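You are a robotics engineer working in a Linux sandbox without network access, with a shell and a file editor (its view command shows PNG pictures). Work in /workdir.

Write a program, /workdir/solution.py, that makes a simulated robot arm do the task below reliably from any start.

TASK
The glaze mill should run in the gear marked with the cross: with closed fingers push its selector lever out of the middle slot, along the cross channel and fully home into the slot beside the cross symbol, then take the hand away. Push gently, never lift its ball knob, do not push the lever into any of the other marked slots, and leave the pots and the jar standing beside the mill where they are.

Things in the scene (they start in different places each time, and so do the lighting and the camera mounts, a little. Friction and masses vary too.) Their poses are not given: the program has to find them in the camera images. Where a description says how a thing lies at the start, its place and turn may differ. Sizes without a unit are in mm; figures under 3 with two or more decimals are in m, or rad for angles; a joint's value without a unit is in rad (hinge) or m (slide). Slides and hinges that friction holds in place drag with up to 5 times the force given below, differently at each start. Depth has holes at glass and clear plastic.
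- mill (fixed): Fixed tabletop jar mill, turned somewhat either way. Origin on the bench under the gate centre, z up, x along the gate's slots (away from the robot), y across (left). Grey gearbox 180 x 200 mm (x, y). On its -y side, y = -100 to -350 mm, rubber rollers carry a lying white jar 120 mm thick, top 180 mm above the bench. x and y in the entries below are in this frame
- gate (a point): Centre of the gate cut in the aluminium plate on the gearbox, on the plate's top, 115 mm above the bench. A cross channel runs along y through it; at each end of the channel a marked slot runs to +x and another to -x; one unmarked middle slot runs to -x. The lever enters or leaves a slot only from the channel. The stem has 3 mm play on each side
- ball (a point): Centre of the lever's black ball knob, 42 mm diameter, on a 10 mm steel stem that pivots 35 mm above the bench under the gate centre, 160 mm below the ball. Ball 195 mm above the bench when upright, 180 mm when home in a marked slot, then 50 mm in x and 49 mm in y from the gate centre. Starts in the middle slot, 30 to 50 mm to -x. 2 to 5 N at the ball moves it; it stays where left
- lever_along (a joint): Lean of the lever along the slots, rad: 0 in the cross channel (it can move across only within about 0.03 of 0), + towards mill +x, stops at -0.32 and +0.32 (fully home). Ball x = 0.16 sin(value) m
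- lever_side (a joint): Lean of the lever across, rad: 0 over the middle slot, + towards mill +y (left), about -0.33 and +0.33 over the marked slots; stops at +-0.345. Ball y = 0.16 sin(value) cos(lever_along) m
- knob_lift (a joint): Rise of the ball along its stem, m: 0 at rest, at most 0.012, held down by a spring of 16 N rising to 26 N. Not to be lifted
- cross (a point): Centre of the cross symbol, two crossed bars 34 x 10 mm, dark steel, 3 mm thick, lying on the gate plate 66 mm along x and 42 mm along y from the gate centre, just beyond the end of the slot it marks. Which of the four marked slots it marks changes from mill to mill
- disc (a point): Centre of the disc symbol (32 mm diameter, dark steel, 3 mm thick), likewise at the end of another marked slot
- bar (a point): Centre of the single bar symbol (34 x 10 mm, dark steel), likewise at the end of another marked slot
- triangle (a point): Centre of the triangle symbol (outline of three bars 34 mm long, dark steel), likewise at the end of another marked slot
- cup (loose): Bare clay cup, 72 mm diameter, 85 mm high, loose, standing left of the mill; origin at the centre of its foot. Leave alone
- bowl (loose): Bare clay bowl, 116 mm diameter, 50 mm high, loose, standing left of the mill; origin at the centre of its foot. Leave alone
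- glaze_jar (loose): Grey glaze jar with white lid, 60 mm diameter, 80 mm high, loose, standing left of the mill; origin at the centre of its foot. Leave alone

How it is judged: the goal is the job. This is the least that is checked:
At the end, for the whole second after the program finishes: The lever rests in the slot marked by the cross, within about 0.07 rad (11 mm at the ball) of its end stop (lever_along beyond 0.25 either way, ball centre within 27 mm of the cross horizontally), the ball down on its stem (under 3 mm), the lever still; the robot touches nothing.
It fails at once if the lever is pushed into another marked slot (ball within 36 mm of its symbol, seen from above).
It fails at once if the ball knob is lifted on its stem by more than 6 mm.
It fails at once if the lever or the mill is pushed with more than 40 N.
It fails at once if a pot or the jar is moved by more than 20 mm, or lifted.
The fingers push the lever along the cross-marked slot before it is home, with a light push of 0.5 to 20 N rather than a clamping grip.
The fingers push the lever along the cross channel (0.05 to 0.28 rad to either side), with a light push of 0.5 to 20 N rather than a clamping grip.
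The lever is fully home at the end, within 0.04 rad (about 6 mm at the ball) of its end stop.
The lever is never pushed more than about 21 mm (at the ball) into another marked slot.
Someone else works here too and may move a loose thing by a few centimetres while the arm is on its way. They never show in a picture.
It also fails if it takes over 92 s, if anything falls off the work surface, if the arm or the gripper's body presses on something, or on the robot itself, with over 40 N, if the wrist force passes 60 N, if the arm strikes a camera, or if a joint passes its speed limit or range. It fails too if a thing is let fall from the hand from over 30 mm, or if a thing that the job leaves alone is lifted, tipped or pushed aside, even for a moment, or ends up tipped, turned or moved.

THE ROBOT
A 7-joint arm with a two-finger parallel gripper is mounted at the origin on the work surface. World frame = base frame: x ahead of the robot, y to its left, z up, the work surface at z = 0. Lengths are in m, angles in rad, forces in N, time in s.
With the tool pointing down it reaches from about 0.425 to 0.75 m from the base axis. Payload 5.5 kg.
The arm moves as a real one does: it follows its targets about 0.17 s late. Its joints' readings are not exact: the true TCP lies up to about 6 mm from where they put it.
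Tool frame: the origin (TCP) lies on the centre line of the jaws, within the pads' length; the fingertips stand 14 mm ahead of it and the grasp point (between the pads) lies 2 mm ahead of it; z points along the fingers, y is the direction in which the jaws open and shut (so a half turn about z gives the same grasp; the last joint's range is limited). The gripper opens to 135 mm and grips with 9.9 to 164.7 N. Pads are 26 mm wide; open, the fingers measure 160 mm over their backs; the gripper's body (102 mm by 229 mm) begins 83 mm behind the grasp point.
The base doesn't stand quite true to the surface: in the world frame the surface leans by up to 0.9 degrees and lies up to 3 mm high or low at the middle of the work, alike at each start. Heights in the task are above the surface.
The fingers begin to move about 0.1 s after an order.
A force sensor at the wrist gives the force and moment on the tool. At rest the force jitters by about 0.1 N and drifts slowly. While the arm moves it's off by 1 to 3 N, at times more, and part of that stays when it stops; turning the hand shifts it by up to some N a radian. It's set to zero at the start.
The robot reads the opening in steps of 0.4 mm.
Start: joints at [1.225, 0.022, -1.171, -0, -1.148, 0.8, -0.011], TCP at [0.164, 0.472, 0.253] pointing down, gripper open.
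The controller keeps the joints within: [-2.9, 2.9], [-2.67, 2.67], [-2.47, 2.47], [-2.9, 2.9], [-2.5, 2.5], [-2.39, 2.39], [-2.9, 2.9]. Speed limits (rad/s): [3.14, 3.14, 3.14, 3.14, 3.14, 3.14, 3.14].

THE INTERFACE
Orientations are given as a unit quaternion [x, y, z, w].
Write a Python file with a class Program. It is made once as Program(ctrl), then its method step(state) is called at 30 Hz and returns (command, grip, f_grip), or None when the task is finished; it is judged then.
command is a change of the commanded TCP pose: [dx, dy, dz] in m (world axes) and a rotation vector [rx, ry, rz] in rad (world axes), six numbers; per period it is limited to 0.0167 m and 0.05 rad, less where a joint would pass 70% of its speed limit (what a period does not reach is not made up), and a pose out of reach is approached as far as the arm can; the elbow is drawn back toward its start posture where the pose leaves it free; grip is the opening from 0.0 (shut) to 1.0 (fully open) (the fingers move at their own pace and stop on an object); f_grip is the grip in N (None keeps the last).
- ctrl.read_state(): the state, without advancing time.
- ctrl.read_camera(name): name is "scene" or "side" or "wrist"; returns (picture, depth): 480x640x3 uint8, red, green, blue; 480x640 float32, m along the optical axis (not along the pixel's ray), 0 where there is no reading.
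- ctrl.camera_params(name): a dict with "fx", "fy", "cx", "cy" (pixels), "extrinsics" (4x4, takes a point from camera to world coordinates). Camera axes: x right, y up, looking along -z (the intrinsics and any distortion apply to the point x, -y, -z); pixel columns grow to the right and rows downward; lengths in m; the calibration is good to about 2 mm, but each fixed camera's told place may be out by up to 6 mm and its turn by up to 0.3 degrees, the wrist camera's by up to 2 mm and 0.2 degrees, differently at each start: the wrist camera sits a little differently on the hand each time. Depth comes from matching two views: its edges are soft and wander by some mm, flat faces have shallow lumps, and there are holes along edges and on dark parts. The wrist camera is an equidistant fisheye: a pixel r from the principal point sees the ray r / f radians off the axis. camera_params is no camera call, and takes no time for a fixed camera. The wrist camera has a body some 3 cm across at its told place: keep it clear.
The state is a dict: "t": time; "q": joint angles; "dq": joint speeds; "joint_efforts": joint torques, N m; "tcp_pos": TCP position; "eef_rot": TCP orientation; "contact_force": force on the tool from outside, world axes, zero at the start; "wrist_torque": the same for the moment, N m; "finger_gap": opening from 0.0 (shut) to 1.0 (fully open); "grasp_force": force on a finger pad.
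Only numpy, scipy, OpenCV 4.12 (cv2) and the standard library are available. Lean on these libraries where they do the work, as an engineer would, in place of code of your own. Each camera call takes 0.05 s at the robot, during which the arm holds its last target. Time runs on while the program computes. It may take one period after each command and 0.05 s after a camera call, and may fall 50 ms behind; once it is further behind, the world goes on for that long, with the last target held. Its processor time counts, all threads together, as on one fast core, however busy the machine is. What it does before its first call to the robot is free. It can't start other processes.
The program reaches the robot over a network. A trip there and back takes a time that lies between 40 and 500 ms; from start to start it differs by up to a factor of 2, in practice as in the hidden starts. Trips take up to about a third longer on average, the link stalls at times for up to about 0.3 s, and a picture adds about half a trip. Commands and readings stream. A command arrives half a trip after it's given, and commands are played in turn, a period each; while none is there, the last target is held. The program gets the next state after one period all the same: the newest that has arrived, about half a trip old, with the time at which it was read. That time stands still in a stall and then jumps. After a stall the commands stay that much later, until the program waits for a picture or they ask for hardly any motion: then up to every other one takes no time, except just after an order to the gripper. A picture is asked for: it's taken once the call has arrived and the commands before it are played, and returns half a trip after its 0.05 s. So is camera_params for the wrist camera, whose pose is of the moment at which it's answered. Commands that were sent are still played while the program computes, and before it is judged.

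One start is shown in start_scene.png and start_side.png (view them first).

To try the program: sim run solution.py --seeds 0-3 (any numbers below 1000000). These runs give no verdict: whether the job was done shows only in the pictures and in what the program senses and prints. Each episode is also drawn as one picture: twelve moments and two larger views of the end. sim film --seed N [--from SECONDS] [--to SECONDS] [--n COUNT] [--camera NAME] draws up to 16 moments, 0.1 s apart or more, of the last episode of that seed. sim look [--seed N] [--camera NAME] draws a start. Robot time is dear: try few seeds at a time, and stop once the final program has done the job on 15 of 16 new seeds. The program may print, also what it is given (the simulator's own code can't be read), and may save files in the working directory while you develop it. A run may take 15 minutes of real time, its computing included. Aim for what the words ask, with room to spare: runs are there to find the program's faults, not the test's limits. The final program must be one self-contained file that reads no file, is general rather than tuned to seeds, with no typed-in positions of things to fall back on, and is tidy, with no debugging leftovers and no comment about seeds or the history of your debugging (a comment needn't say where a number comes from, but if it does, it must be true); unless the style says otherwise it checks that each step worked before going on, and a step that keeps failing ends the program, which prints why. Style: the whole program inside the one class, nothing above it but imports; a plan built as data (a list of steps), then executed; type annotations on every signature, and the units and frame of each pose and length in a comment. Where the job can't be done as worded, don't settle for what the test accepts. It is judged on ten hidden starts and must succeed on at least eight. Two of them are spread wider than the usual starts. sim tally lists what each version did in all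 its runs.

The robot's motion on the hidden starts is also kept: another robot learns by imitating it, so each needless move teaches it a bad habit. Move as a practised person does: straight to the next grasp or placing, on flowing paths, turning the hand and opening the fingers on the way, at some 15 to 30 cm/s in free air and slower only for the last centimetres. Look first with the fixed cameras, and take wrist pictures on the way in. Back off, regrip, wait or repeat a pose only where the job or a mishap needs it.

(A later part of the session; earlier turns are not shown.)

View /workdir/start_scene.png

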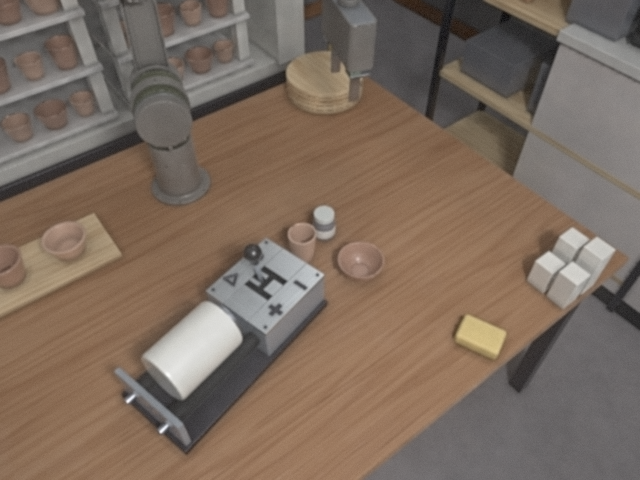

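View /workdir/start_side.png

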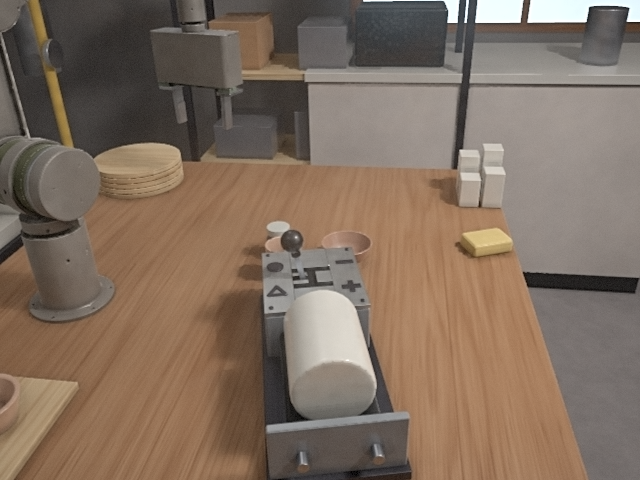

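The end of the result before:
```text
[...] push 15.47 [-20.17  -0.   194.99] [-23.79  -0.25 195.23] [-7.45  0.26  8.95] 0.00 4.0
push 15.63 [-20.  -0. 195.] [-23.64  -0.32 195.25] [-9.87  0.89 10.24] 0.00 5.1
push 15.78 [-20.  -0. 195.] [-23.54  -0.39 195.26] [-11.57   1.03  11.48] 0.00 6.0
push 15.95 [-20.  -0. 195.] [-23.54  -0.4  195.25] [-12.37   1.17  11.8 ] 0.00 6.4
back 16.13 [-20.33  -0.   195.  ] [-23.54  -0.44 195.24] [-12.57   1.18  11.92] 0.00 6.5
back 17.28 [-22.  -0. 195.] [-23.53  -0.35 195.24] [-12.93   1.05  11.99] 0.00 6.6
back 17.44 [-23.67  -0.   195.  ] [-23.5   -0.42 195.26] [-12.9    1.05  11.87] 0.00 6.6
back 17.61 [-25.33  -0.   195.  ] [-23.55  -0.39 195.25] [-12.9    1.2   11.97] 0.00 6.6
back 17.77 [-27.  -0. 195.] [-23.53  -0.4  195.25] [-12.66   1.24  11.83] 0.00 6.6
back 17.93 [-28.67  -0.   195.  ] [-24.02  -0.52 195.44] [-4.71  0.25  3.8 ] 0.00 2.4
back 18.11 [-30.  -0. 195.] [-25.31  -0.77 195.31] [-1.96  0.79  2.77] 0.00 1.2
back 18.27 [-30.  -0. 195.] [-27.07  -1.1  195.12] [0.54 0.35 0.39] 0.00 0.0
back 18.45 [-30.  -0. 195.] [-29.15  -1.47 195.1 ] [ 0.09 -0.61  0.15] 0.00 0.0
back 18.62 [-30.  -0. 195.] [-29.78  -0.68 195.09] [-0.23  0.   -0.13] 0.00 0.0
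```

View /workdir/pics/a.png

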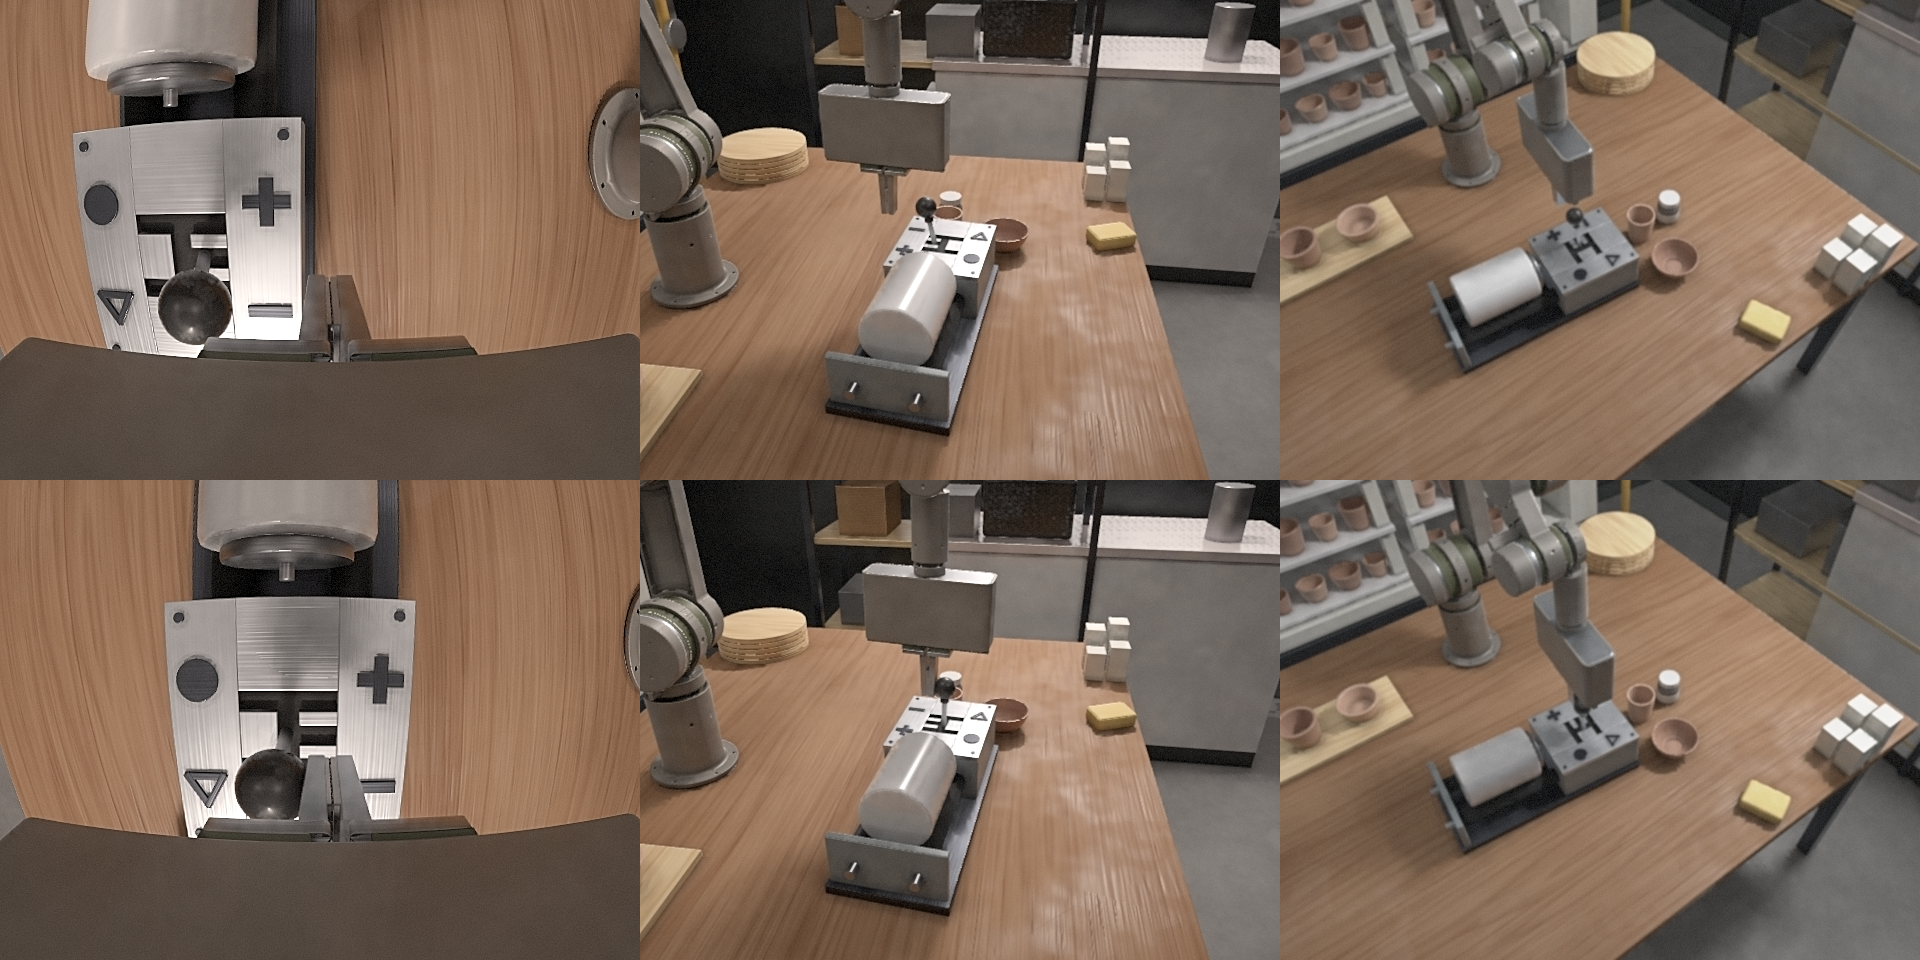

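```bash
cd /workdir; cat > dev/v4.py <<'E'
import pickle,glob,numpy as np,cv2
from scipy.spatial.transform import Rotation as R
from scipy.optimize import least_squares
np.set_printoptions(precision=2,suppress=True,linewidth=200)
log,pics,M,o=pickle.load(open(sorted(glob.glob('data/e_*'))[0],'rb'))
def cloud(v):
    im,z,p=v; r,c=np.nonzero(z>0); d=z[r,c]
    x=(c-p['cx'])/p['fx'];y=(r-p['cy'])/p['fy'];t=np.hypot(x,y);k=np.tan(t)/t
    P=np.c_[x*k*d,-y*k*d,-d];T=p['extrinsics']
    return P@T[:3,:3].T+T[:3,3]
def proj(p,W):
    T=p['extrinsics'];P=(W-T[:3,3])@T[:3,:3];r=np.hypot(P[...,0],P[...,1]);k=np.arctan2(r,-P[...,2])/r
    return p['cx']+p['fx']*P[...,0]*k,p['cy']-p['fy']*P[...,1]*k
out=[];out2=[]
for n,v,st in pics:
    if n!='wrist':continue
    W=cloud(v);L=(W-o)@M*1e3
    Q=L[(abs(L[:,0])<80)&(abs(L[:,1])<90)&(abs(L[:,2]-115)<10)];h=np.median(Q[:,2]);print('plate',h,np.linalg.lstsq(np.c_[Q[:,:2]/1e3,np.ones(len(Q))],Q[:,2],rcond=None)[0],'tcp',(st['tcp_pos']-o)@M*1e3)
    T=(W-st['tcp_pos'])@R.from_quat(st['eef_rot']).as_matrix()*1e3
    B=L[(abs(L[:,0])<70)&(abs(L[:,1])<30)&(L[:,2]>185)&(L[:,2]<225)&(T[:,1]<-16)]
    r=least_squares(lambda c:np.linalg.norm(B-c,axis=1)-21,B.mean(0)-[0,0,15],loss='cauchy');print('ball',r.x,len(B),np.median(abs(r.fun)))
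    if not out:
      for z in range(-50,25,5):
        F=T[(abs(T[:,2]-z)<2.5)&(abs(T[:,1])<25)&(abs(T[:,0])<25)]
        if len(F):print(z,np.percentile(F[:,1],[1,99]),np.median(F[:,0]))
    u,w=np.meshgrid(np.arange(105,-105,-1/3),np.arange(105,-105,-1/3),indexing='ij')
    mx,my=proj(v[2],np.stack([u,w,u*0+h],-1)/1e3@M.T+o);out.append(cv2.remap(v[0],mx.astype('f4'),my.astype('f4'),cv2.INTER_CUBIC))
    u,w=np.meshgrid(np.arange(-43,20,.1),np.arange(-31.5,31.5,.1),indexing='ij')
    mx,my=proj(v[2],np.stack([u*0+13,w,u],-1)/1e3@R.from_quat(st['eef_rot']).as_matrix().T+st['tcp_pos']);a=cv2.remap(v[0],mx.astype('f4'),my.astype('f4'),cv2.INTER_CUBIC)
    a=cv2.convertScaleAbs(a,alpha=1.7);a[430]=a[570]=a[:,315]=a[:,215]=a[:,415]=(255,0,0);out2.append(a)
cv2.imwrite('pics/a.png',np.vstack([np.hstack(out),np.hstack(out2)])[...,::-1])
E
python3 dev/v4.py
```

View /workdir/pics/a.png

```text
plate 117.47635391260408 [  6.86   9.03 117.4 ] tcp [-104.24   -0.01  188.54]
ball [-29.62   2.69 193.9 ] 4175 0.3957033928869258
-50 [-14.33  13.89] 10.011094995093142
-45 [-14.07  13.57] 10.00390861449928
-40 [-13.47  13.06] 8.410444671136712
-35 [-14.99  14.37] 9.950595422114244
-30 [-13.89  12.81] 9.85446865952289
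-25 [-13.46  14.79] 10.22070091168781
-20 [-14.76  15.57] 10.045057744212718
-15 [-12.89  15.89] 9.694148375941671
-10 [-14.76  11.72] 9.580325366187953
-5 [-15.5  12.5] 9.755331068130918
0 [-12.18  13.25] 9.650811414491177
5 [-12.29  11.97] 9.542776207216539
10 [-12.43  12.79] 9.737325327120264
15 [-11.22  18.41] 8.408553816071512
20 [-12.6   15.68] 5.110813160207726
plate 117.16367839224084 [ 10.3    4.79 116.99] tcp [-23.53  -0.39 195.23]
ball [  7.99   1.65 197.64] 3870 0.3560632513981936
plate 117.1630957025076 [ 10.49   3.09 116.92] tcp [-30.07  -0.09 195.03]
ball [  7.94   1.9  197.66] 4301 0.3546970949369026
```

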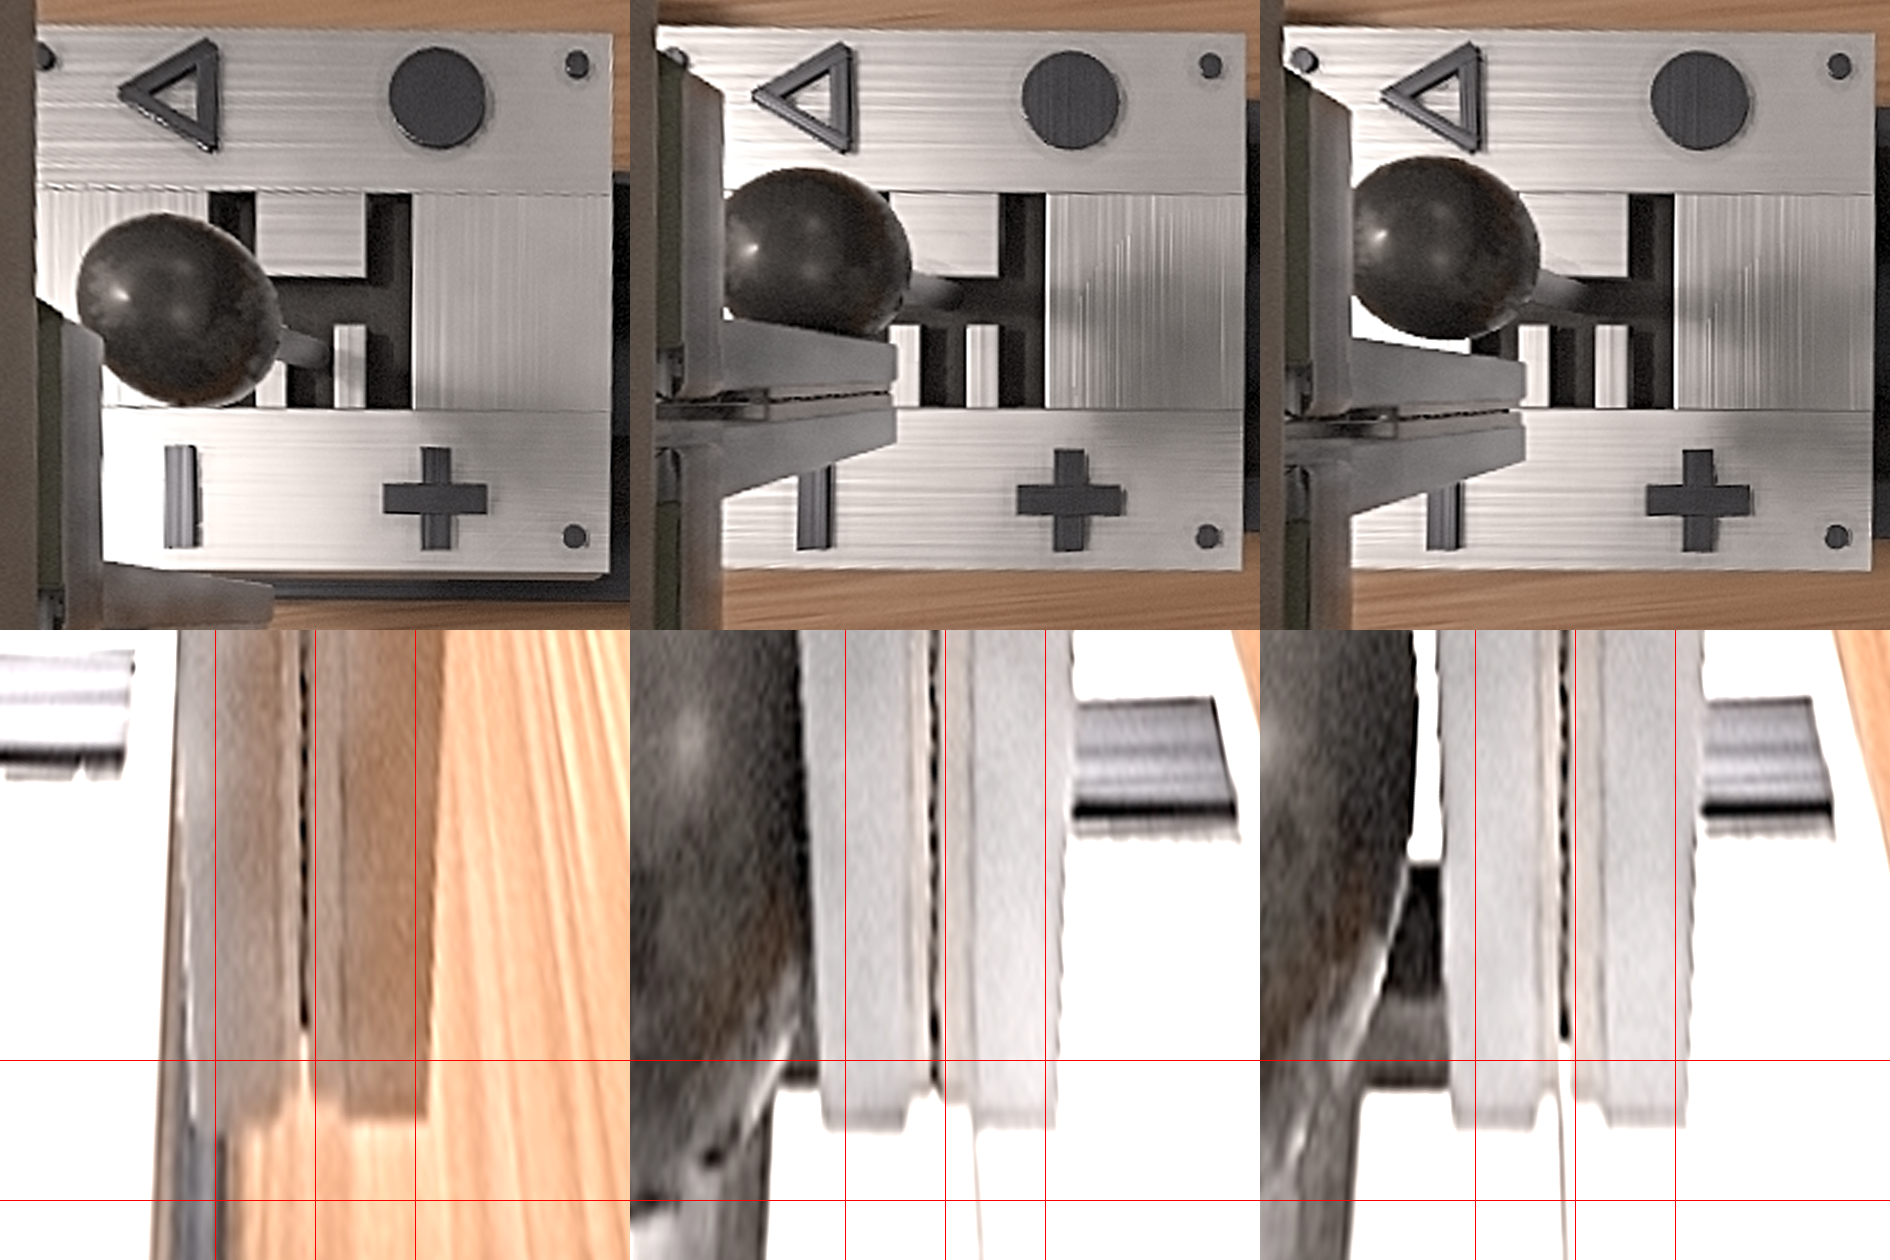

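```bash
cd /workdir; cat > dev/v5.py <<'E'
import pickle,glob,numpy as np
from scipy.spatial.transform import Rotation as R
exec(open('dev/v4.py').read().split('out=[]')[0])
for f in sorted(glob.glob('data/p_*')):
    d=pickle.load(open(f,'rb'));st=d['st']
    T=(cloud(d['wrist'])-st['tcp_pos'])@R.from_quat(st['eef_rot']).as_matrix()*1e3
    r=[]
    for s in(-1,1):
        F=T[(abs(T[:,2]+15)<20)&(abs(T[:,1]-s*76)<4)&(abs(T[:,0])<25)];r+=[np.median(F[:,0])]
        F=T[(abs(T[:,2]+10)<15)&(abs(T[:,1]-s*68)<8)&(abs(T[:,0])<5)];r+=[np.median(F[:,1])]
    print(np.array(r))
E
python3 dev/v5.py
```

```text
[ 11.92 -67.33  11.78  67.02]
[ 11.57 -69.76  11.54  65.33]
[ 10.99 -68.38  10.72  67.18]
[ 12.62 -68.35  12.64  66.39]
[ 11.97 -67.93  12.19  67.34]
[ 13.54 -68.    13.52  67.46]
[ 12.32 -68.1   13.25  66.32]
[ 12.21 -68.94  12.16  66.62]
[ 12.93 -67.7   12.85  66.98]
[ 12.03 -69.25  11.69  66.03]
```

```bash
cd /workdir; cat > solution.py <<'E'
from __future__ import annotations

from typing import Any, Callable, Generator, NamedTuple

import cv2
import numpy as np
from scipy.optimize import least_squares, linear_sum_assignment
from scipy.spatial.transform import Rotation


class Program:
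    """Pushes the glaze mill's selector lever home into the slot marked by the cross.

    The shut fingers point down and push the ball with one flat side after another.

    Lengths are in m, angles in rad, forces in N and times in s. Frames:
      world  the robot's base.
      mill   on the bench under the gate centre; x along the slots, y across, z up.
      tool   at the TCP; z along the fingers, y the way the jaws open.
    A `lever` is the pair of leans (along, side) in rad, towards mill +x and +y.
    A `slot` is the pair of signs of a marked slot's mill x and y.
    """

    # An action yields one robot command a period and raises Fault if it did not work.
    Command = tuple[np.ndarray, float, float]
    Action = Generator[Command, None, None]

    class Fault(Exception):
        """A step did not work; the message says why."""

    class Step(NamedTuple):
        name: str
        action: Callable[..., Program.Action]
        args: tuple = ()

    class Push(NamedTuple):
        axis: int  # 0 along the slots, 1 across
        goal: float  # rad, lean to push to, positive towards the cross
        tolerance: float  # rad, how far from the goal the lever may be seen afterwards

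    class View(NamedTuple):
        grey: np.ndarray
        depth: np.ndarray  # m along the optical axis, 0 in holes
        focal: np.ndarray  # pixels
        centre: np.ndarray  # pixels
        pose: np.ndarray  # 4x4, camera to world, m
        fisheye: bool

    # The mill: m, mill frame.
    PLATE_Z = 0.115
    PLATE_SIZE = (0.180, 0.200)
    PIVOT_Z = 0.035
    STEM = 0.160  # pivot to ball centre
    BALL_RADIUS = 0.021
    SYMBOL_XY = np.array([0.066, 0.042])
    SCREW_XY = np.array([0.078, 0.088])
    GATE_CUTS = (  # opposite corners (x, y) of the rectangles cut in the plate
        ((-0.036, 0.0185), (0.036, 0.034)),
        ((-0.036, -0.034), (0.036, -0.0185)),
        ((-0.008, -0.034), (0.008, 0.034)),
        ((-0.036, -0.008), (0.0, 0.008)),
    )
    SLOTS = ((1, 1), (1, -1), (-1, 1), (-1, -1))
    SYMBOLS = ("cross", "disc", "bar", "triangle")
    ALONG_STOP = 0.32  # rad, the lever's end stop in a slot
    SIDE_SLOT = 0.34  # rad, over a marked slot and just short of the channel's end

    # Top-down maps of the plate: rows run along mill x, columns along mill y.
    MAP_CELL = 0.001  # m
    MAP_HALF = 100  # cells from the gate centre to the map's edge

    # The hand's axes in the mill frame (columns): fingers down, camera on the -y side.
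    TOOL_IN_MILL = np.array([[0.0, -1.0, 0.0], [-1.0, 0.0, 0.0], [0.0, 0.0, -1.0]])
    TOUCH = (0.033, 0.033)  # m, TCP to ball centre in contact, along mill x and y
    TCP_DROP = 0.003  # m, TCP below the ball centre at the end of a push
    FIRST_GAP = 0.018  # m, fingers to ball while only the fixed cameras have seen it
    GAP = 0.012  # m, fingers to ball before a later push
    RISE = 0.075  # m, mill z, lift of the hand when it is taken away
    STIFFNESS = 3500.0  # N/m, of the arm against a level push
    FORCE_LIMIT = 18.0  # N, a move is broken off above this
    GRIP_FORCE = 20.0  # N, holds the fingers shut

    # Paces: top speed in m/s, then the times in s to speed up and to slow down.
    TRAVEL_PACE = (0.28, 0.5, 0.8)
    ROUND_PACE = (0.15, 0.35, 0.45)
    PUSH_PACE = (0.05, 0.4, 0.8)
    PERIOD = 1 / 30  # s
    TRIES = 3

    def __init__(self, ctrl: Any) -> None:
        cv2.setNumThreads(1)
        self.ctrl = ctrl
        self.gate_mark = self._draw_gate()
        self.symbol_marks = [[self._draw_symbol(name, slot) for name in self.SYMBOLS]
                             for slot in self.SLOTS]
        self.evidence = np.zeros((4, 4))  # match of each symbol (column) at each slot (row)
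        self.mill = np.eye(4)  # mill to world, m; set by the survey
        self.camera_in_tool = np.eye(4)  # wrist camera to tool, m; set by the survey
        self.lever = np.zeros(2)  # rad, as last seen or pushed
        self.slot = np.zeros(2)  # the cross's slot
        self.state = ctrl.read_state()
        self.target = np.array(self.state["tcp_pos"])  # m, world, commanded TCP
        self.turn = Rotation.from_quat(self.state["eef_rot"])  # commanded, tool to world
        self.force_zero = np.zeros(3)  # N, world, the sensor's reading when free
        self.beside_ball = False
        self.commands = self._execute(self._plan())

    def step(self, state: dict[str, Any]) -> Program.Command | None:
        self.state = state
        return next(self.commands, None)

    # ------------------------------------------------------------------ plan

    def _plan(self) -> list[Program.Step]:
        out = self.Push(axis=0, goal=0.0, tolerance=0.022)
        across = self.Push(axis=1, goal=self.SIDE_SLOT, tolerance=0.022)
        home = self.Push(axis=0, goal=self.ALONG_STOP, tolerance=0.022)
        return [
            self.Step("find the mill", self._survey),
            self.Step("bring the shut fingers behind the ball", self._approach),
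            self.Step("find the ball and the cross from close by", self._inspect),
            self.Step("push the lever out of the middle slot", self._shift, (out, across)),
            self.Step("push the lever along the cross channel", self._shift, (across, home)),
            self.Step("push the lever home and take the hand away", self._shift, (home, None)),
        ]

    def _execute(self, plan: list[Program.Step]) -> Program.Action:
        for step in plan:
            for attempt in range(1, self.TRIES + 1):
                try:
                    yield from step.action(*step.args)
                    break
                except self.Fault as fault:
                    print(f"Try {attempt} to {step.name} failed: {fault}.")
            else:
                print(f"Giving up: could not {step.name}.")
                if self.beside_ball:
                    yield from self._withdraw()
                return
        print("The lever is home in the slot marked by the cross.")

    # --------------------------------------------------------------- actions

    def _survey(self) -> Program.Action:
        """Finds the mill and takes a first reading of its symbols with the fixed cameras."""
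        scene, side = self._fixed_view("scene"), self._fixed_view("side")
        self.mill = self._align(scene, self._find_plate(scene))
        self.evidence = self._match_symbols(scene) + self._match_symbols(side)
        self.wrist_params = self.ctrl.camera_params("wrist")
        self.camera_in_tool = np.linalg.inv(self._tool_pose()) @ self.wrist_params["extrinsics"]
        yield self._command(self.target, self.turn)

    def _approach(self) -> Program.Action:
        """Goes straight to just behind the farthest place the ball has in the middle slot."""
        lever = np.array([-self.ALONG_STOP - self.FIRST_GAP / self.STEM, 0.0])
        end = self._pushing_place(lever, 0, 1.0, 0.0)  # m, mill
        turn = Rotation.from_matrix(self.mill[:3, :3] @ self.TOOL_IN_MILL)
        self.target = np.array(self.state["tcp_pos"])
        self.turn = Rotation.from_quat(self.state["eef_rot"])
        yield from self._move(np.array([self._here(), end]), self.TRAVEL_PACE, turn)
        self.beside_ball = True
        yield from self._arrive()

    def _inspect(self) -> Program.Action:
        """Refines the mill's pose, reads the lever and settles on the cross's slot."""
        yield self._command(self.target, self.turn)
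        view = self._wrist_view()
        self.mill = self._align(view, self.mill)
        self.evidence += 2 * self._match_symbols(view)
        self.slot = self._cross_slot()
        self.mill = self._align(view, self.mill)
        self.lever = self._read_lever(view, self.mill)

    def _shift(self, push: Program.Push, then: Program.Push | None) -> Program.Action:
        """Makes one push, moves on to the start of the next (or away), and checks from there."""
        sign, _ = self._aim(push)
        offset = self._here() - self._ball(self.lever)  # m, mill
        if sign * offset[push.axis] > 0 or abs(offset[1 - push.axis]) > 0.025 or offset[2] > 0.02:
            yield from self._line_up(push)
        yield from self._stroke(push)
        yield from (self._line_up(then) if then else self._withdraw())
        view = self._wrist_view()
        self.lever = self._read_lever(view, self._align(view, self.mill))
        miss = abs(self._aim(push)[1] - self.lever[push.axis])  # rad
        if miss > push.tolerance:
            raise self.Fault(f"the lever is {miss:.3f} rad from where it should be")

    # ---------------------------------------------------------------- motion

    def _stroke(self, push: Program.Push) -> Program.Action:
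        """Pushes along the ball's arc, leading by as much as the drag bends the arm back."""
        sign, goal = self._aim(push)
        here = self._here()
        levers = np.tile(self.lever, (60, 1))
        first = np.arcsin((here[push.axis] + sign * self.TOUCH[push.axis]) / self.STEM)  # rad
        levers[:, push.axis] = np.linspace(first, goal, len(levers))
        path = np.array([self._pushing_place(lever, push.axis, sign, goal) for lever in levers])
        fade = np.clip(1 - np.linspace(0, 3, len(path)), 0, 1) ** 2
        path += np.outer(fade, here - path[0])
        ahead = sign * self.mill[:3, push.axis]  # unit vector, world
        self.force_zero = np.array(self.state["contact_force"])
        lead = 0.0  # m
        for share, place in zip(*self._schedule(path, self.PUSH_PACE)):
            if np.linalg.norm(self._force()) > self.FORCE_LIMIT:
                break
            if share < 0.98:
                lead += 0.2 * (-self._force() @ ahead / self.STIFFNESS - lead)
            yield self._command(place + lead * ahead, self.turn)
        self.lever[push.axis] = goal

    def _line_up(self, push: Program.Push) -> Program.Action:
        """Goes round the ball to the side from which the push starts."""
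        sign, goal = self._aim(push)
        lever = self.lever.copy()
        lever[push.axis] -= sign * self.GAP / self.STEM
        end = self._pushing_place(lever, push.axis, sign, goal)  # m, mill
        here, ball = self._here(), self._ball(self.lever)
        # Level offsets from the ball as complex numbers: m, mill.
        first, last = complex(*(here - ball)[:2]), complex(*(end - ball)[:2])
        share = np.linspace(0, 1, 60)
        radius = (abs(last) + (abs(first) - abs(last)) * (1 - share) ** 3
                  + 0.5 * self.GAP * np.sin(np.pi * share))
        swing = share ** 2 * (3 - 2 * share)
        offset = radius * np.exp(1j * (np.angle(first) + np.angle(last / first) * swing))
        path = np.c_[ball[0] + offset.real, ball[1] + offset.imag,
                     here[2] + (end[2] - here[2]) * swing]
        self.beside_ball = True
        yield from self._move(path, self.ROUND_PACE, self.turn)

    def _withdraw(self) -> Program.Action:
        """Leaves the ball level, so as not to drag it up, and curves upwards."""
        here = self._here()
        away = (here - self._ball(self.lever)) * [1, 1, 0]
        away *= 1.5 * self.GAP / np.linalg.norm(away)  # m, mill
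        share = np.linspace(0, 1, 60)[:, None]
        path = here + away * (1 - (1 - share) ** 3) + np.array([0, 0, self.RISE]) * share ** 3
        self.beside_ball = False
        yield from self._move(path, self.ROUND_PACE, self.turn)

    def _move(self, path: np.ndarray, pace: tuple[float, float, float],
              turn: Rotation) -> Program.Action:
        """Follows a TCP path (m, mill) while the hand comes round to `turn` (tool to world)."""
        start = self.turn
        swing = (turn * start.inv()).as_rotvec()  # rad, world
        for share, place in zip(*self._schedule(path, pace)):
            yield self._command(place, Rotation.from_rotvec(share * swing) * start)

    def _arrive(self) -> Program.Action:
        """Holds the target until the arm is reported within 5 mm and 0.03 rad of it."""
        for _ in range(round(2.0 / self.PERIOD)):
            miss = np.linalg.norm(self.state["tcp_pos"] - self.target)  # m
            twist = (Rotation.from_quat(self.state["eef_rot"]) * self.turn.inv()).magnitude()
            if miss < 0.005 and twist < 0.03:
                return
            yield self._command(self.target, self.turn)
        raise self.Fault(f"the hand stopped {miss:.3f} m and {twist:.2f} rad from its target")

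    def _schedule(self, path: np.ndarray,
                  pace: tuple[float, float, float]) -> tuple[np.ndarray, np.ndarray]:
        """Times a path (m, mill): the share covered and the place (m, world) at each period."""
        speed, rise, fall = pace
        along = np.r_[0, np.cumsum(np.linalg.norm(np.diff(path, axis=0), axis=1))]  # m
        duration = max(along[-1] / speed + (rise + fall) / 2, rise + fall)
        times = np.arange(self.PERIOD / 2, duration, self.PERIOD)
        ramp = np.minimum(np.minimum(times / rise, (duration - times) / fall), 1)
        shares = np.cumsum(1 - np.cos(np.pi * ramp))
        shares /= shares[-1]
        places = np.column_stack([np.interp(shares * along[-1], along, line) for line in path.T])
        return shares, self._apply(self.mill, places)

    def _command(self, place: np.ndarray, turn: Rotation) -> Program.Command:
        """The order that takes the shut hand to `place` (m, world) and `turn` (tool to world)."""
        change = np.r_[place - self.target, (turn * self.turn.inv()).as_rotvec()]
        self.target, self.turn = place, turn
        return change, 0.0, self.GRIP_FORCE

    def _force(self) -> np.ndarray:
        """The force on the hand: N, world."""
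        return self.state["contact_force"] - self.force_zero

    # -------------------------------------------------------------- geometry

    @staticmethod
    def _apply(pose: np.ndarray, points: np.ndarray) -> np.ndarray:
        """Takes points (m) through a 4x4 pose."""
        return points @ pose[:3, :3].T + pose[:3, 3]

    @staticmethod
    def _pose(turn: Rotation, place: np.ndarray) -> np.ndarray:
        """The 4x4 pose of a frame turned by `turn` with its origin at `place` (m)."""
        pose = np.eye(4)
        pose[:3, :3], pose[:3, 3] = turn.as_matrix(), place
        return pose

    def _tool_pose(self) -> np.ndarray:
        """The newest reported pose: tool to world, m."""
        state = self.ctrl.read_state()
        return self._pose(Rotation.from_quat(state["eef_rot"]), state["tcp_pos"])

    def _here(self) -> np.ndarray:
        """The commanded TCP: m, mill."""
        return self._apply(np.linalg.inv(self.mill), self.target)

    def _ball(self, lever: np.ndarray) -> np.ndarray:
        """The ball's centre: m, mill."""
        along, side = lever
        stem = np.array([np.sin(along), np.sin(side) * np.cos(along), np.cos(side) * np.cos(along)])
        return self.STEM * stem + [0, 0, self.PIVOT_Z]

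    def _aim(self, push: Program.Push) -> tuple[float, float]:
        """A push's direction (+1 or -1) on its mill axis, and its goal lean (rad, mill)."""
        goal = push.goal * self.slot[push.axis]
        return (1.0 if goal > self.lever[push.axis] else -1.0), goal

    def _pushing_place(self, lever: np.ndarray, axis: int, sign: float, goal: float) -> np.ndarray:
        """The TCP (m, mill) that touches the ball at `lever` on the way to the lean `goal` (rad).

        The side of the ball that is pushed turns upwards as the lever leans away;
        the fingers rise with it, so that they roll on the ball and do not rub.
        """
        place = self._ball(lever)
        place[axis] -= sign * self.TOUCH[axis]
        place[2] -= self.TCP_DROP + self.BALL_RADIUS * sign * (goal - lever[axis])
        return place

    # --------------------------------------------------------------- cameras

    def _fixed_view(self, name: str) -> Program.View:
        params = self.ctrl.camera_params(name)
        return self._view(*self.ctrl.read_camera(name), params, params["extrinsics"], False)

    def _wrist_view(self) -> Program.View:
        picture, depth = self.ctrl.read_camera("wrist")
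        pose = self._tool_pose() @ self.camera_in_tool  # camera to world, m
        return self._view(picture, depth, self.wrist_params, pose, True)

    def _view(self, picture: np.ndarray, depth: np.ndarray, params: dict[str, Any],
              pose: np.ndarray, fisheye: bool) -> Program.View:
        return self.View(cv2.cvtColor(picture, cv2.COLOR_RGB2GRAY).astype(np.float32), depth,
                         np.array([params["fx"], params["fy"]]),
                         np.array([params["cx"], params["cy"]]), np.array(pose), fisheye)

    def _cloud(self, view: Program.View) -> np.ndarray:
        """The depth readings of every second row and column as points: m, world."""
        rows, columns = 2 * np.array(np.nonzero(view.depth[::2, ::2] > 0))
        rays = (np.c_[columns, rows] - view.centre) / view.focal
        if view.fisheye:
            angle = np.linalg.norm(rays, axis=1, keepdims=True).clip(1e-9)
            rays *= np.tan(angle) / angle
        rays = np.c_[rays[:, 0], -rays[:, 1], -np.ones(len(rays))]
        return self._apply(view.pose, rays * view.depth[rows, columns, None])

    def _plate_map(self, view: Program.View, mill: np.ndarray) -> tuple[np.ndarray, np.ndarray]:
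        """Top-down maps of the plate at `mill` (mill to world, m).

        Returns how dark each cell is against the bare plate (0 to 1), and where it is in sight.
        """
        x, y = (np.indices(self.gate_mark.shape) - self.MAP_HALF) * self.MAP_CELL  # m, mill
        cells = np.dstack([x, y, np.full_like(x, self.PLATE_Z)])
        points = self._apply(np.linalg.inv(view.pose) @ mill, cells) * [1, -1, -1]  # m, camera
        rays = points[..., :2] / points[..., 2:]
        if view.fisheye:
            slope = np.linalg.norm(rays, axis=2, keepdims=True).clip(1e-9)
            rays *= np.arctan(slope) / slope
        pixels = (rays * view.focal + view.centre).astype(np.float32)
        grey = cv2.remap(view.grey, pixels, None, cv2.INTER_LINEAR)
        depth = cv2.remap(view.depth, pixels, None, cv2.INTER_NEAREST, borderValue=-1)
        hidden = ((depth != 0) & (depth < points[..., 2] - 0.025)).astype(np.uint8)
        in_sight = ((cv2.dilate(hidden, np.ones((9, 9), np.uint8)) == 0)
                    & (np.abs(x) < self.PLATE_SIZE[0] / 2 - 0.004)
                    & (np.abs(y) < self.PLATE_SIZE[1] / 2 - 0.004))
        bare = cv2.morphologyEx(cv2.medianBlur(grey, 5), cv2.MORPH_CLOSE, np.ones((41, 41), np.uint8))
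        return np.clip(1 - grey / np.maximum(bare, 1), 0, 1), in_sight

    # ------------------------------------------------------------ perception

    def _find_plate(self, view: Program.View) -> np.ndarray:
        """The mill's rough pose (mill to world, m), from the level patch at the plate's height."""
        points = self._cloud(view)  # m, world
        points = points[(points[:, 0] > 0.15) & (np.hypot(points[:, 0], points[:, 1]) < 1.0)]
        bench = points[np.abs(points[:, 2]) < 0.03][::10]
        if len(bench) < 100:
            raise self.Fault("the bench is not in sight")

        def heights(plane: np.ndarray, cloud: np.ndarray) -> np.ndarray:
            return cloud[:, 2] - cloud[:, :2] @ plane[:2] - plane[2]  # m above the plane

        plane = least_squares(heights, np.zeros(3), loss="cauchy", f_scale=0.003, args=(bench,)).x
        height = heights(plane, points)
        level = points[np.abs(height - self.PLATE_Z) < 0.008, :2]
        cell = 0.005  # m, of a grid over world x and y from -1 to 1
        index = tuple(((level + 1) / cell).astype(int).T)
        grid = np.zeros((round(2 / cell),) * 2, np.uint8)
        grid[index] = 1
        grid = cv2.morphologyEx(grid, cv2.MORPH_CLOSE, np.ones((3, 3), np.uint8))
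        grid = cv2.morphologyEx(grid, cv2.MORPH_OPEN, np.ones((7, 7), np.uint8))
        count, labels, stats, _ = cv2.connectedComponentsWithStats(grid)
        areas = stats[1:, cv2.CC_STAT_AREA] * cell ** 2
        if count < 2 or areas.max() < 0.4 * np.prod(self.PLATE_SIZE):
            raise self.Fault("no patch of the gate plate's size and height is in sight")
        plate = level[labels[index] == 1 + areas.argmax()]
        centre, _, degrees = cv2.minAreaRect(plate.astype(np.float32))

        # Of the rectangle's four turns, take the one that has the jar on its -y side.
        offsets = points[:, :2] - centre  # m, world
        distance = np.linalg.norm(offsets, axis=1)
        jar = offsets[(np.abs(height - 0.165) < 0.025) & (distance > 0.12) & (distance < 0.33)]
        if len(jar) < 50:
            raise self.Fault("the mill's jar is not in sight")
        yaws = np.radians(degrees) + np.arange(4) * np.pi / 2
        yaw = yaws[np.argmax(np.c_[np.sin(yaws), -np.cos(yaws)] @ np.median(jar, axis=0))]
        turn = Rotation.from_rotvec([plane[1], -plane[0], 0]) * Rotation.from_euler("z", yaw)
        return self._pose(turn, np.r_[centre, plane @ np.r_[centre, 1]])

    def _align(self, view: Program.View, mill: np.ndarray) -> np.ndarray:
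        """Refines `mill` (mill to world, m): its height by depth, the rest by the plate's marks."""
        points = self._apply(np.linalg.inv(mill), self._cloud(view)) - [0, 0, self.PLATE_Z]
        top = points[np.all(np.abs(points) < [0.08, 0.09, 0.02], axis=1), 2]  # m above the plate
        if len(top) < 100:
            raise self.Fault("the gate plate is not where it was expected")
        mill = mill @ self._pose(Rotation.identity(), np.array([0, 0, np.median(top)]))
        drawing = self._draw_plate()
        until = (cv2.TERM_CRITERIA_COUNT | cv2.TERM_CRITERIA_EPS, 25, 1e-4)
        for blur in (21, 5):  # cells
            dark, in_sight = self._plate_map(view, mill)
            try:
                match, warp = cv2.findTransformECC(
                    drawing, dark, np.eye(2, 3, dtype=np.float32), cv2.MOTION_EUCLIDEAN,
                    until, in_sight.astype(np.uint8), blur)
            except cv2.error:
                raise self.Fault("the marks on the gate plate cannot be made out") from None
            y, x = (warp @ [self.MAP_HALF, self.MAP_HALF, 1] - self.MAP_HALF) * self.MAP_CELL
            turn = Rotation.from_euler("z", np.arctan2(warp[0, 1], warp[0, 0]))
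            mill = mill @ self._pose(turn, np.array([x, y, 0]))
        if match < 0.6:
            raise self.Fault(f"the marks on the gate plate match poorly ({match:.2f})")
        return mill

    def _match_symbols(self, view: Program.View) -> np.ndarray:
        """Correlates each symbol (column) with each slot's mark (row), weighted by sight of it."""
        dark, in_sight = self._plate_map(view, self.mill)
        scores = np.zeros((4, 4))
        for i, slot in enumerate(self.SLOTS):
            centre = tuple(self._cells(self.SYMBOL_XY * slot))
            patch = cv2.getRectSubPix(dark, (61, 61), centre)
            sight = cv2.getRectSubPix(in_sight.astype(np.float32), (35, 35), centre).mean()
            for j, mark in enumerate(self.symbol_marks[i]):
                symbol = cv2.GaussianBlur(cv2.getRectSubPix(mark, (43, 43), centre), (0, 0), 1.5)
                scores[i, j] = sight ** 4 * cv2.matchTemplate(patch, symbol, cv2.TM_CCOEFF_NORMED).max()
        return scores

    def _cross_slot(self) -> np.ndarray:
        """The cross's slot, if the best layout clearly beats all with the cross elsewhere."""
        cross = self.SYMBOLS.index("cross")
        slots, symbols = linear_sum_assignment(self.evidence, maximize=True)
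        found = slots[symbols == cross][0]
        rival = self.evidence.copy()
        rival[found, cross] = -np.inf
        margin = (self.evidence[slots, symbols].sum()
                  - rival[linear_sum_assignment(rival, maximize=True)].sum())
        if margin < 0.2:
            raise self.Fault("the cross cannot be told from the other symbols")
        return np.array(self.SLOTS[found], float)

    def _read_lever(self, view: Program.View, mill: np.ndarray) -> np.ndarray:
        """The lever's leans (rad), from a sphere fitted to the ball in a wrist view of `mill`."""
        cloud = self._cloud(view)
        in_tool = self._apply(self.camera_in_tool @ np.linalg.inv(view.pose), cloud)  # m, tool
        on_hand = np.all(np.abs(in_tool[:, :2]) < 0.019, axis=1) | (in_tool[:, 2] < -0.055)
        points = self._apply(np.linalg.inv(mill), cloud[~on_hand]) - [0, 0, self.PIVOT_Z]
        reach = np.linalg.norm(points, axis=1)  # m from the pivot
        points = points[(np.abs(reach - self.STEM - 0.008) < 0.02) & (points[:, 2] > 0.12)
                        & np.all(np.abs(points[:, :2]) < 0.08, axis=1)]
        if len(points) < 60:
            raise self.Fault("the ball is not in sight")

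        def misses(centre: np.ndarray) -> np.ndarray:
            return np.linalg.norm(points - centre, axis=1) - self.BALL_RADIUS  # m

        guess = np.median(points, axis=0) - [0, 0, 0.7 * self.BALL_RADIUS]
        fit = least_squares(misses, guess, loss="cauchy", f_scale=0.001)
        x, y, z = fit.x  # m from the pivot, mill axes
        if np.median(np.abs(fit.fun)) > 0.002 or abs(np.linalg.norm(fit.x) - self.STEM) > 0.006:
            raise self.Fault("what is seen above the gate does not fit the ball")
        return np.array([np.arctan2(x, np.hypot(y, z)), np.arctan2(y, z)])

    # ------------------------------------------- drawings of the plate's marks

    def _cells(self, points: np.ndarray) -> np.ndarray:
        """Map (column, row) of points (x, y) on the plate: m, mill."""
        return np.asarray(points)[..., ::-1] / self.MAP_CELL + self.MAP_HALF

    def _draw(self, outlines: list[np.ndarray]) -> np.ndarray:
        """A map that is 1 inside any of the convex outlines (m, mill) and 0 elsewhere."""
        fine, size = 5, 2 * self.MAP_HALF + 1
        canvas = np.zeros((fine * size,) * 2, np.float32)
        for outline in outlines:
            corners = np.rint(fine * self._cells(outline) + fine // 2).astype(np.int32)
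            cv2.fillConvexPoly(canvas, np.ascontiguousarray(corners), 1.0)
        return cv2.resize(canvas, (size, size), interpolation=cv2.INTER_AREA)

    @staticmethod
    def _box(low: tuple[float, float], high: tuple[float, float]) -> np.ndarray:
        """The outline of a rectangle between two corners: m, mill axes."""
        return np.array([low, (low[0], high[1]), high, (high[0], low[1])])

    @staticmethod
    def _polygon(radius: float, corners: int) -> np.ndarray:
        """The outline of a regular polygon with a corner towards +y: m, mill axes."""
        angles = np.arange(corners) * 2 * np.pi / corners
        return radius * np.c_[np.sin(angles), np.cos(angles)]

    def _draw_gate(self) -> np.ndarray:
        screws = [self._polygon(0.004, 16) + self.SCREW_XY * slot for slot in self.SLOTS]
        return self._draw([self._box(*cut) for cut in self.GATE_CUTS] + screws)

    def _draw_symbol(self, name: str, slot: tuple[int, int]) -> np.ndarray:
        centre = self.SYMBOL_XY * slot  # m, mill, as are the outlines about it
        bar = self._box((-0.017, -0.005), (0.017, 0.005))
        solid, hollow = {
            "cross": ([bar, bar[:, ::-1]], []),
            "disc": ([self._polygon(0.016, 32)], []),
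            "bar": ([bar], []),
            "triangle": ([self._polygon(0.0235, 3)], [self._polygon(0.0105, 3)]),
        }[name]
        return (self._draw([outline + centre for outline in solid])
                - self._draw([outline + centre for outline in hollow]))

    def _draw_plate(self) -> np.ndarray:
        """The gate with the likeliest symbols, or with their blend before any has been read."""
        if not self.evidence.any():
            return self.gate_mark + np.mean(self.symbol_marks, axis=1).sum(axis=0)
        layout = zip(*linear_sum_assignment(self.evidence, maximize=True))
        return self.gate_mark + sum(self.symbol_marks[slot][symbol] for slot, symbol in layout)
E
cat > dev/off.py <<'E'
import sys,pickle,glob,time,numpy as np,cv2
sys.path.insert(0,'.');from solution import Program
from scipy.spatial.transform import Rotation as R
np.set_printoptions(precision=2,suppress=True,linewidth=200)
_e=cv2.findTransformECC;last=[]
def e(*a):
    r=_e(*a);last.append(round(r[0],2));return r
cv2.findTransformECC=e
class C:
    def __init__(s,d):s.d=d
    def read_state(s):return s.d['st']
    def read_camera(s,n):return s.d[n][:2]
    def camera_params(s,n):return s.d[n][2]
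sh=lambda M:np.r_[M[:3,3]*1e3,R.from_matrix(M[:3,:3]).as_euler('xyz',degrees=True)]
for f in sorted(glob.glob('data/p_*')):
    d=pickle.load(open(f,'rb'));p=Program(C(d));t=time.process_time();last.clear();list(p._survey());t=time.process_time()-t
    print(sh(p._find_plate(p._fixed_view('scene'))),sh(p.mill),last,p._cross_slot(),p.evidence.argmax(1),p.evidence[:,0],'%.2f'%t)
log,pics,M,o=pickle.load(open(sorted(glob.glob('data/e_*'))[0],'rb'))
d={'st':pics[0][2],'scene':pics[0][1]};p=Program(C(d));v=p._fixed_view('scene');p.mill=p._align(v,p._find_plate(v));p.evidence=p._match_symbols(v);print(sh(p.mill))
for n,w,st in pics:
    if n=='wrist':
        d['st']=st;d['wrist']=w;p.wrist_params=w[2];p.camera_in_tool=np.linalg.inv(p._tool_pose())@w[2]['extrinsics'];last.clear()
        t=time.process_time();v=p._wrist_view();p.mill=p._align(v,p.mill);print(sh(p.mill),p._read_lever(v,p.mill)*1e3,last,time.process_time()-t);print(p._match_symbols(v))
E
OMP_NUM_THREADS=1 python3 dev/off.py
```

```text
[540.97 -39.62   3.73   0.35   0.37 -31.83] [537.45 -34.06   3.24   0.35   0.37 -32.06] [0.96, 0.93] [ 1. -1.] [3 0 1 2] [1.16 1.91 0.8  1.22] 0.11
[585.76  75.04  -1.26   0.27  -0.4   32.21] [582.6   74.99  -1.88   0.26  -0.41  33.13] [0.96, 0.92] [ 1. -1.] [1 0 2 3] [1.51 1.15 0.74 1.2 ] 0.07
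[517.61  49.56  -4.     0.62  -0.11  -2.84] [514.1   53.46  -3.56   0.63  -0.08  -5.62] [0.95, 0.92] [-1. -1.] [3 1 2 0] [1.28 1.53 0.73 1.7 ] 0.07
[565.79   5.05  -4.47   0.14  -0.24   8.48] [561.45  11.8   -5.26   0.13  -0.24   9.22] [0.96, 0.92] [-1. -1.] [2 3 1 0] [1.48 1.04 0.74 1.84] 0.10
[531.48 -84.08  -5.13   0.26  -0.26   5.32] [527.6  -82.92  -4.42   0.26  -0.27   6.5 ] [0.94, 0.9] [-1.  1.] [3 1 0 2] [1.17 1.55 0.98 1.35] 0.10
[523.72  38.45  -1.29   0.17   0.06  -1.36] [521.18  44.78  -1.25   0.17   0.06  -0.78] [0.94, 0.91] [1. 1.] [0 2 3 1] [1.93 1.45 0.58 0.9 ] 0.11
[525.67  54.58  -0.36   0.36   0.01  -1.76] [521.52  58.44  -0.8    0.36   0.02  -4.35] [0.96, 0.92] [-1.  1.] [2 1 0 3] [1.4  1.56 0.89 1.04] 0.13
[570.01 199.99   0.56   0.35   0.07  -0.08] [566.57 201.41   0.65   0.35   0.07  -0.36] [0.97, 0.94] [-1. -1.] [1 3 2 0] [1.59 1.26 0.73 1.38] 0.11
[531.41 -80.19  -1.14   0.46  -0.36  13.9 ] [527.92 -74.78  -1.96   0.45  -0.37  15.96] [0.96, 0.93] [-1.  1.] [3 2 0 1] [1.26 1.47 0.94 1.46] 0.09
[555.89 204.47  -8.47  -0.01  -0.32   8.57] [551.65 202.5   -8.76  -0.03  -0.31  12.58] [0.93, 0.89] [-1. -1.] [2 3 1 0] [1.44 0.78 0.68 1.53] 0.11
[514.1   53.46  -3.56   0.63  -0.08  -5.62]
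[520.44  53.55  -0.98   0.63  -0.08  -5.57] [-220.51   11.96] [0.97, 0.95] 0.10617335999999966
[[0.54 0.69 0.61 0.91]
 [0.72 0.93 0.53 0.61]
 [0.64 0.53 0.86 0.53]
 [0.92 0.71 0.63 0.48]]
[520.13  52.41  -1.16   0.63  -0.08  -5.7 ] [17.48 13.84] [0.98, 0.96] 0.1097067599999999
[[0.51 0.64 0.65 0.87]
 [0.73 0.95 0.53 0.6 ]
 [0.08 0.07 0.11 0.06]
 [0.94 0.75 0.67 0.5 ]]
[520.02  52.79  -1.13   0.63  -0.08  -5.6 ] [18.23 12.98] [0.96, 0.95] 0.09275719500000035
[[0.32 0.4  0.4  0.54]
 [0.73 0.95 0.53 0.61]
 [0.02 0.01 0.02 0.01]
 [0.92 0.71 0.66 0.47]]
```

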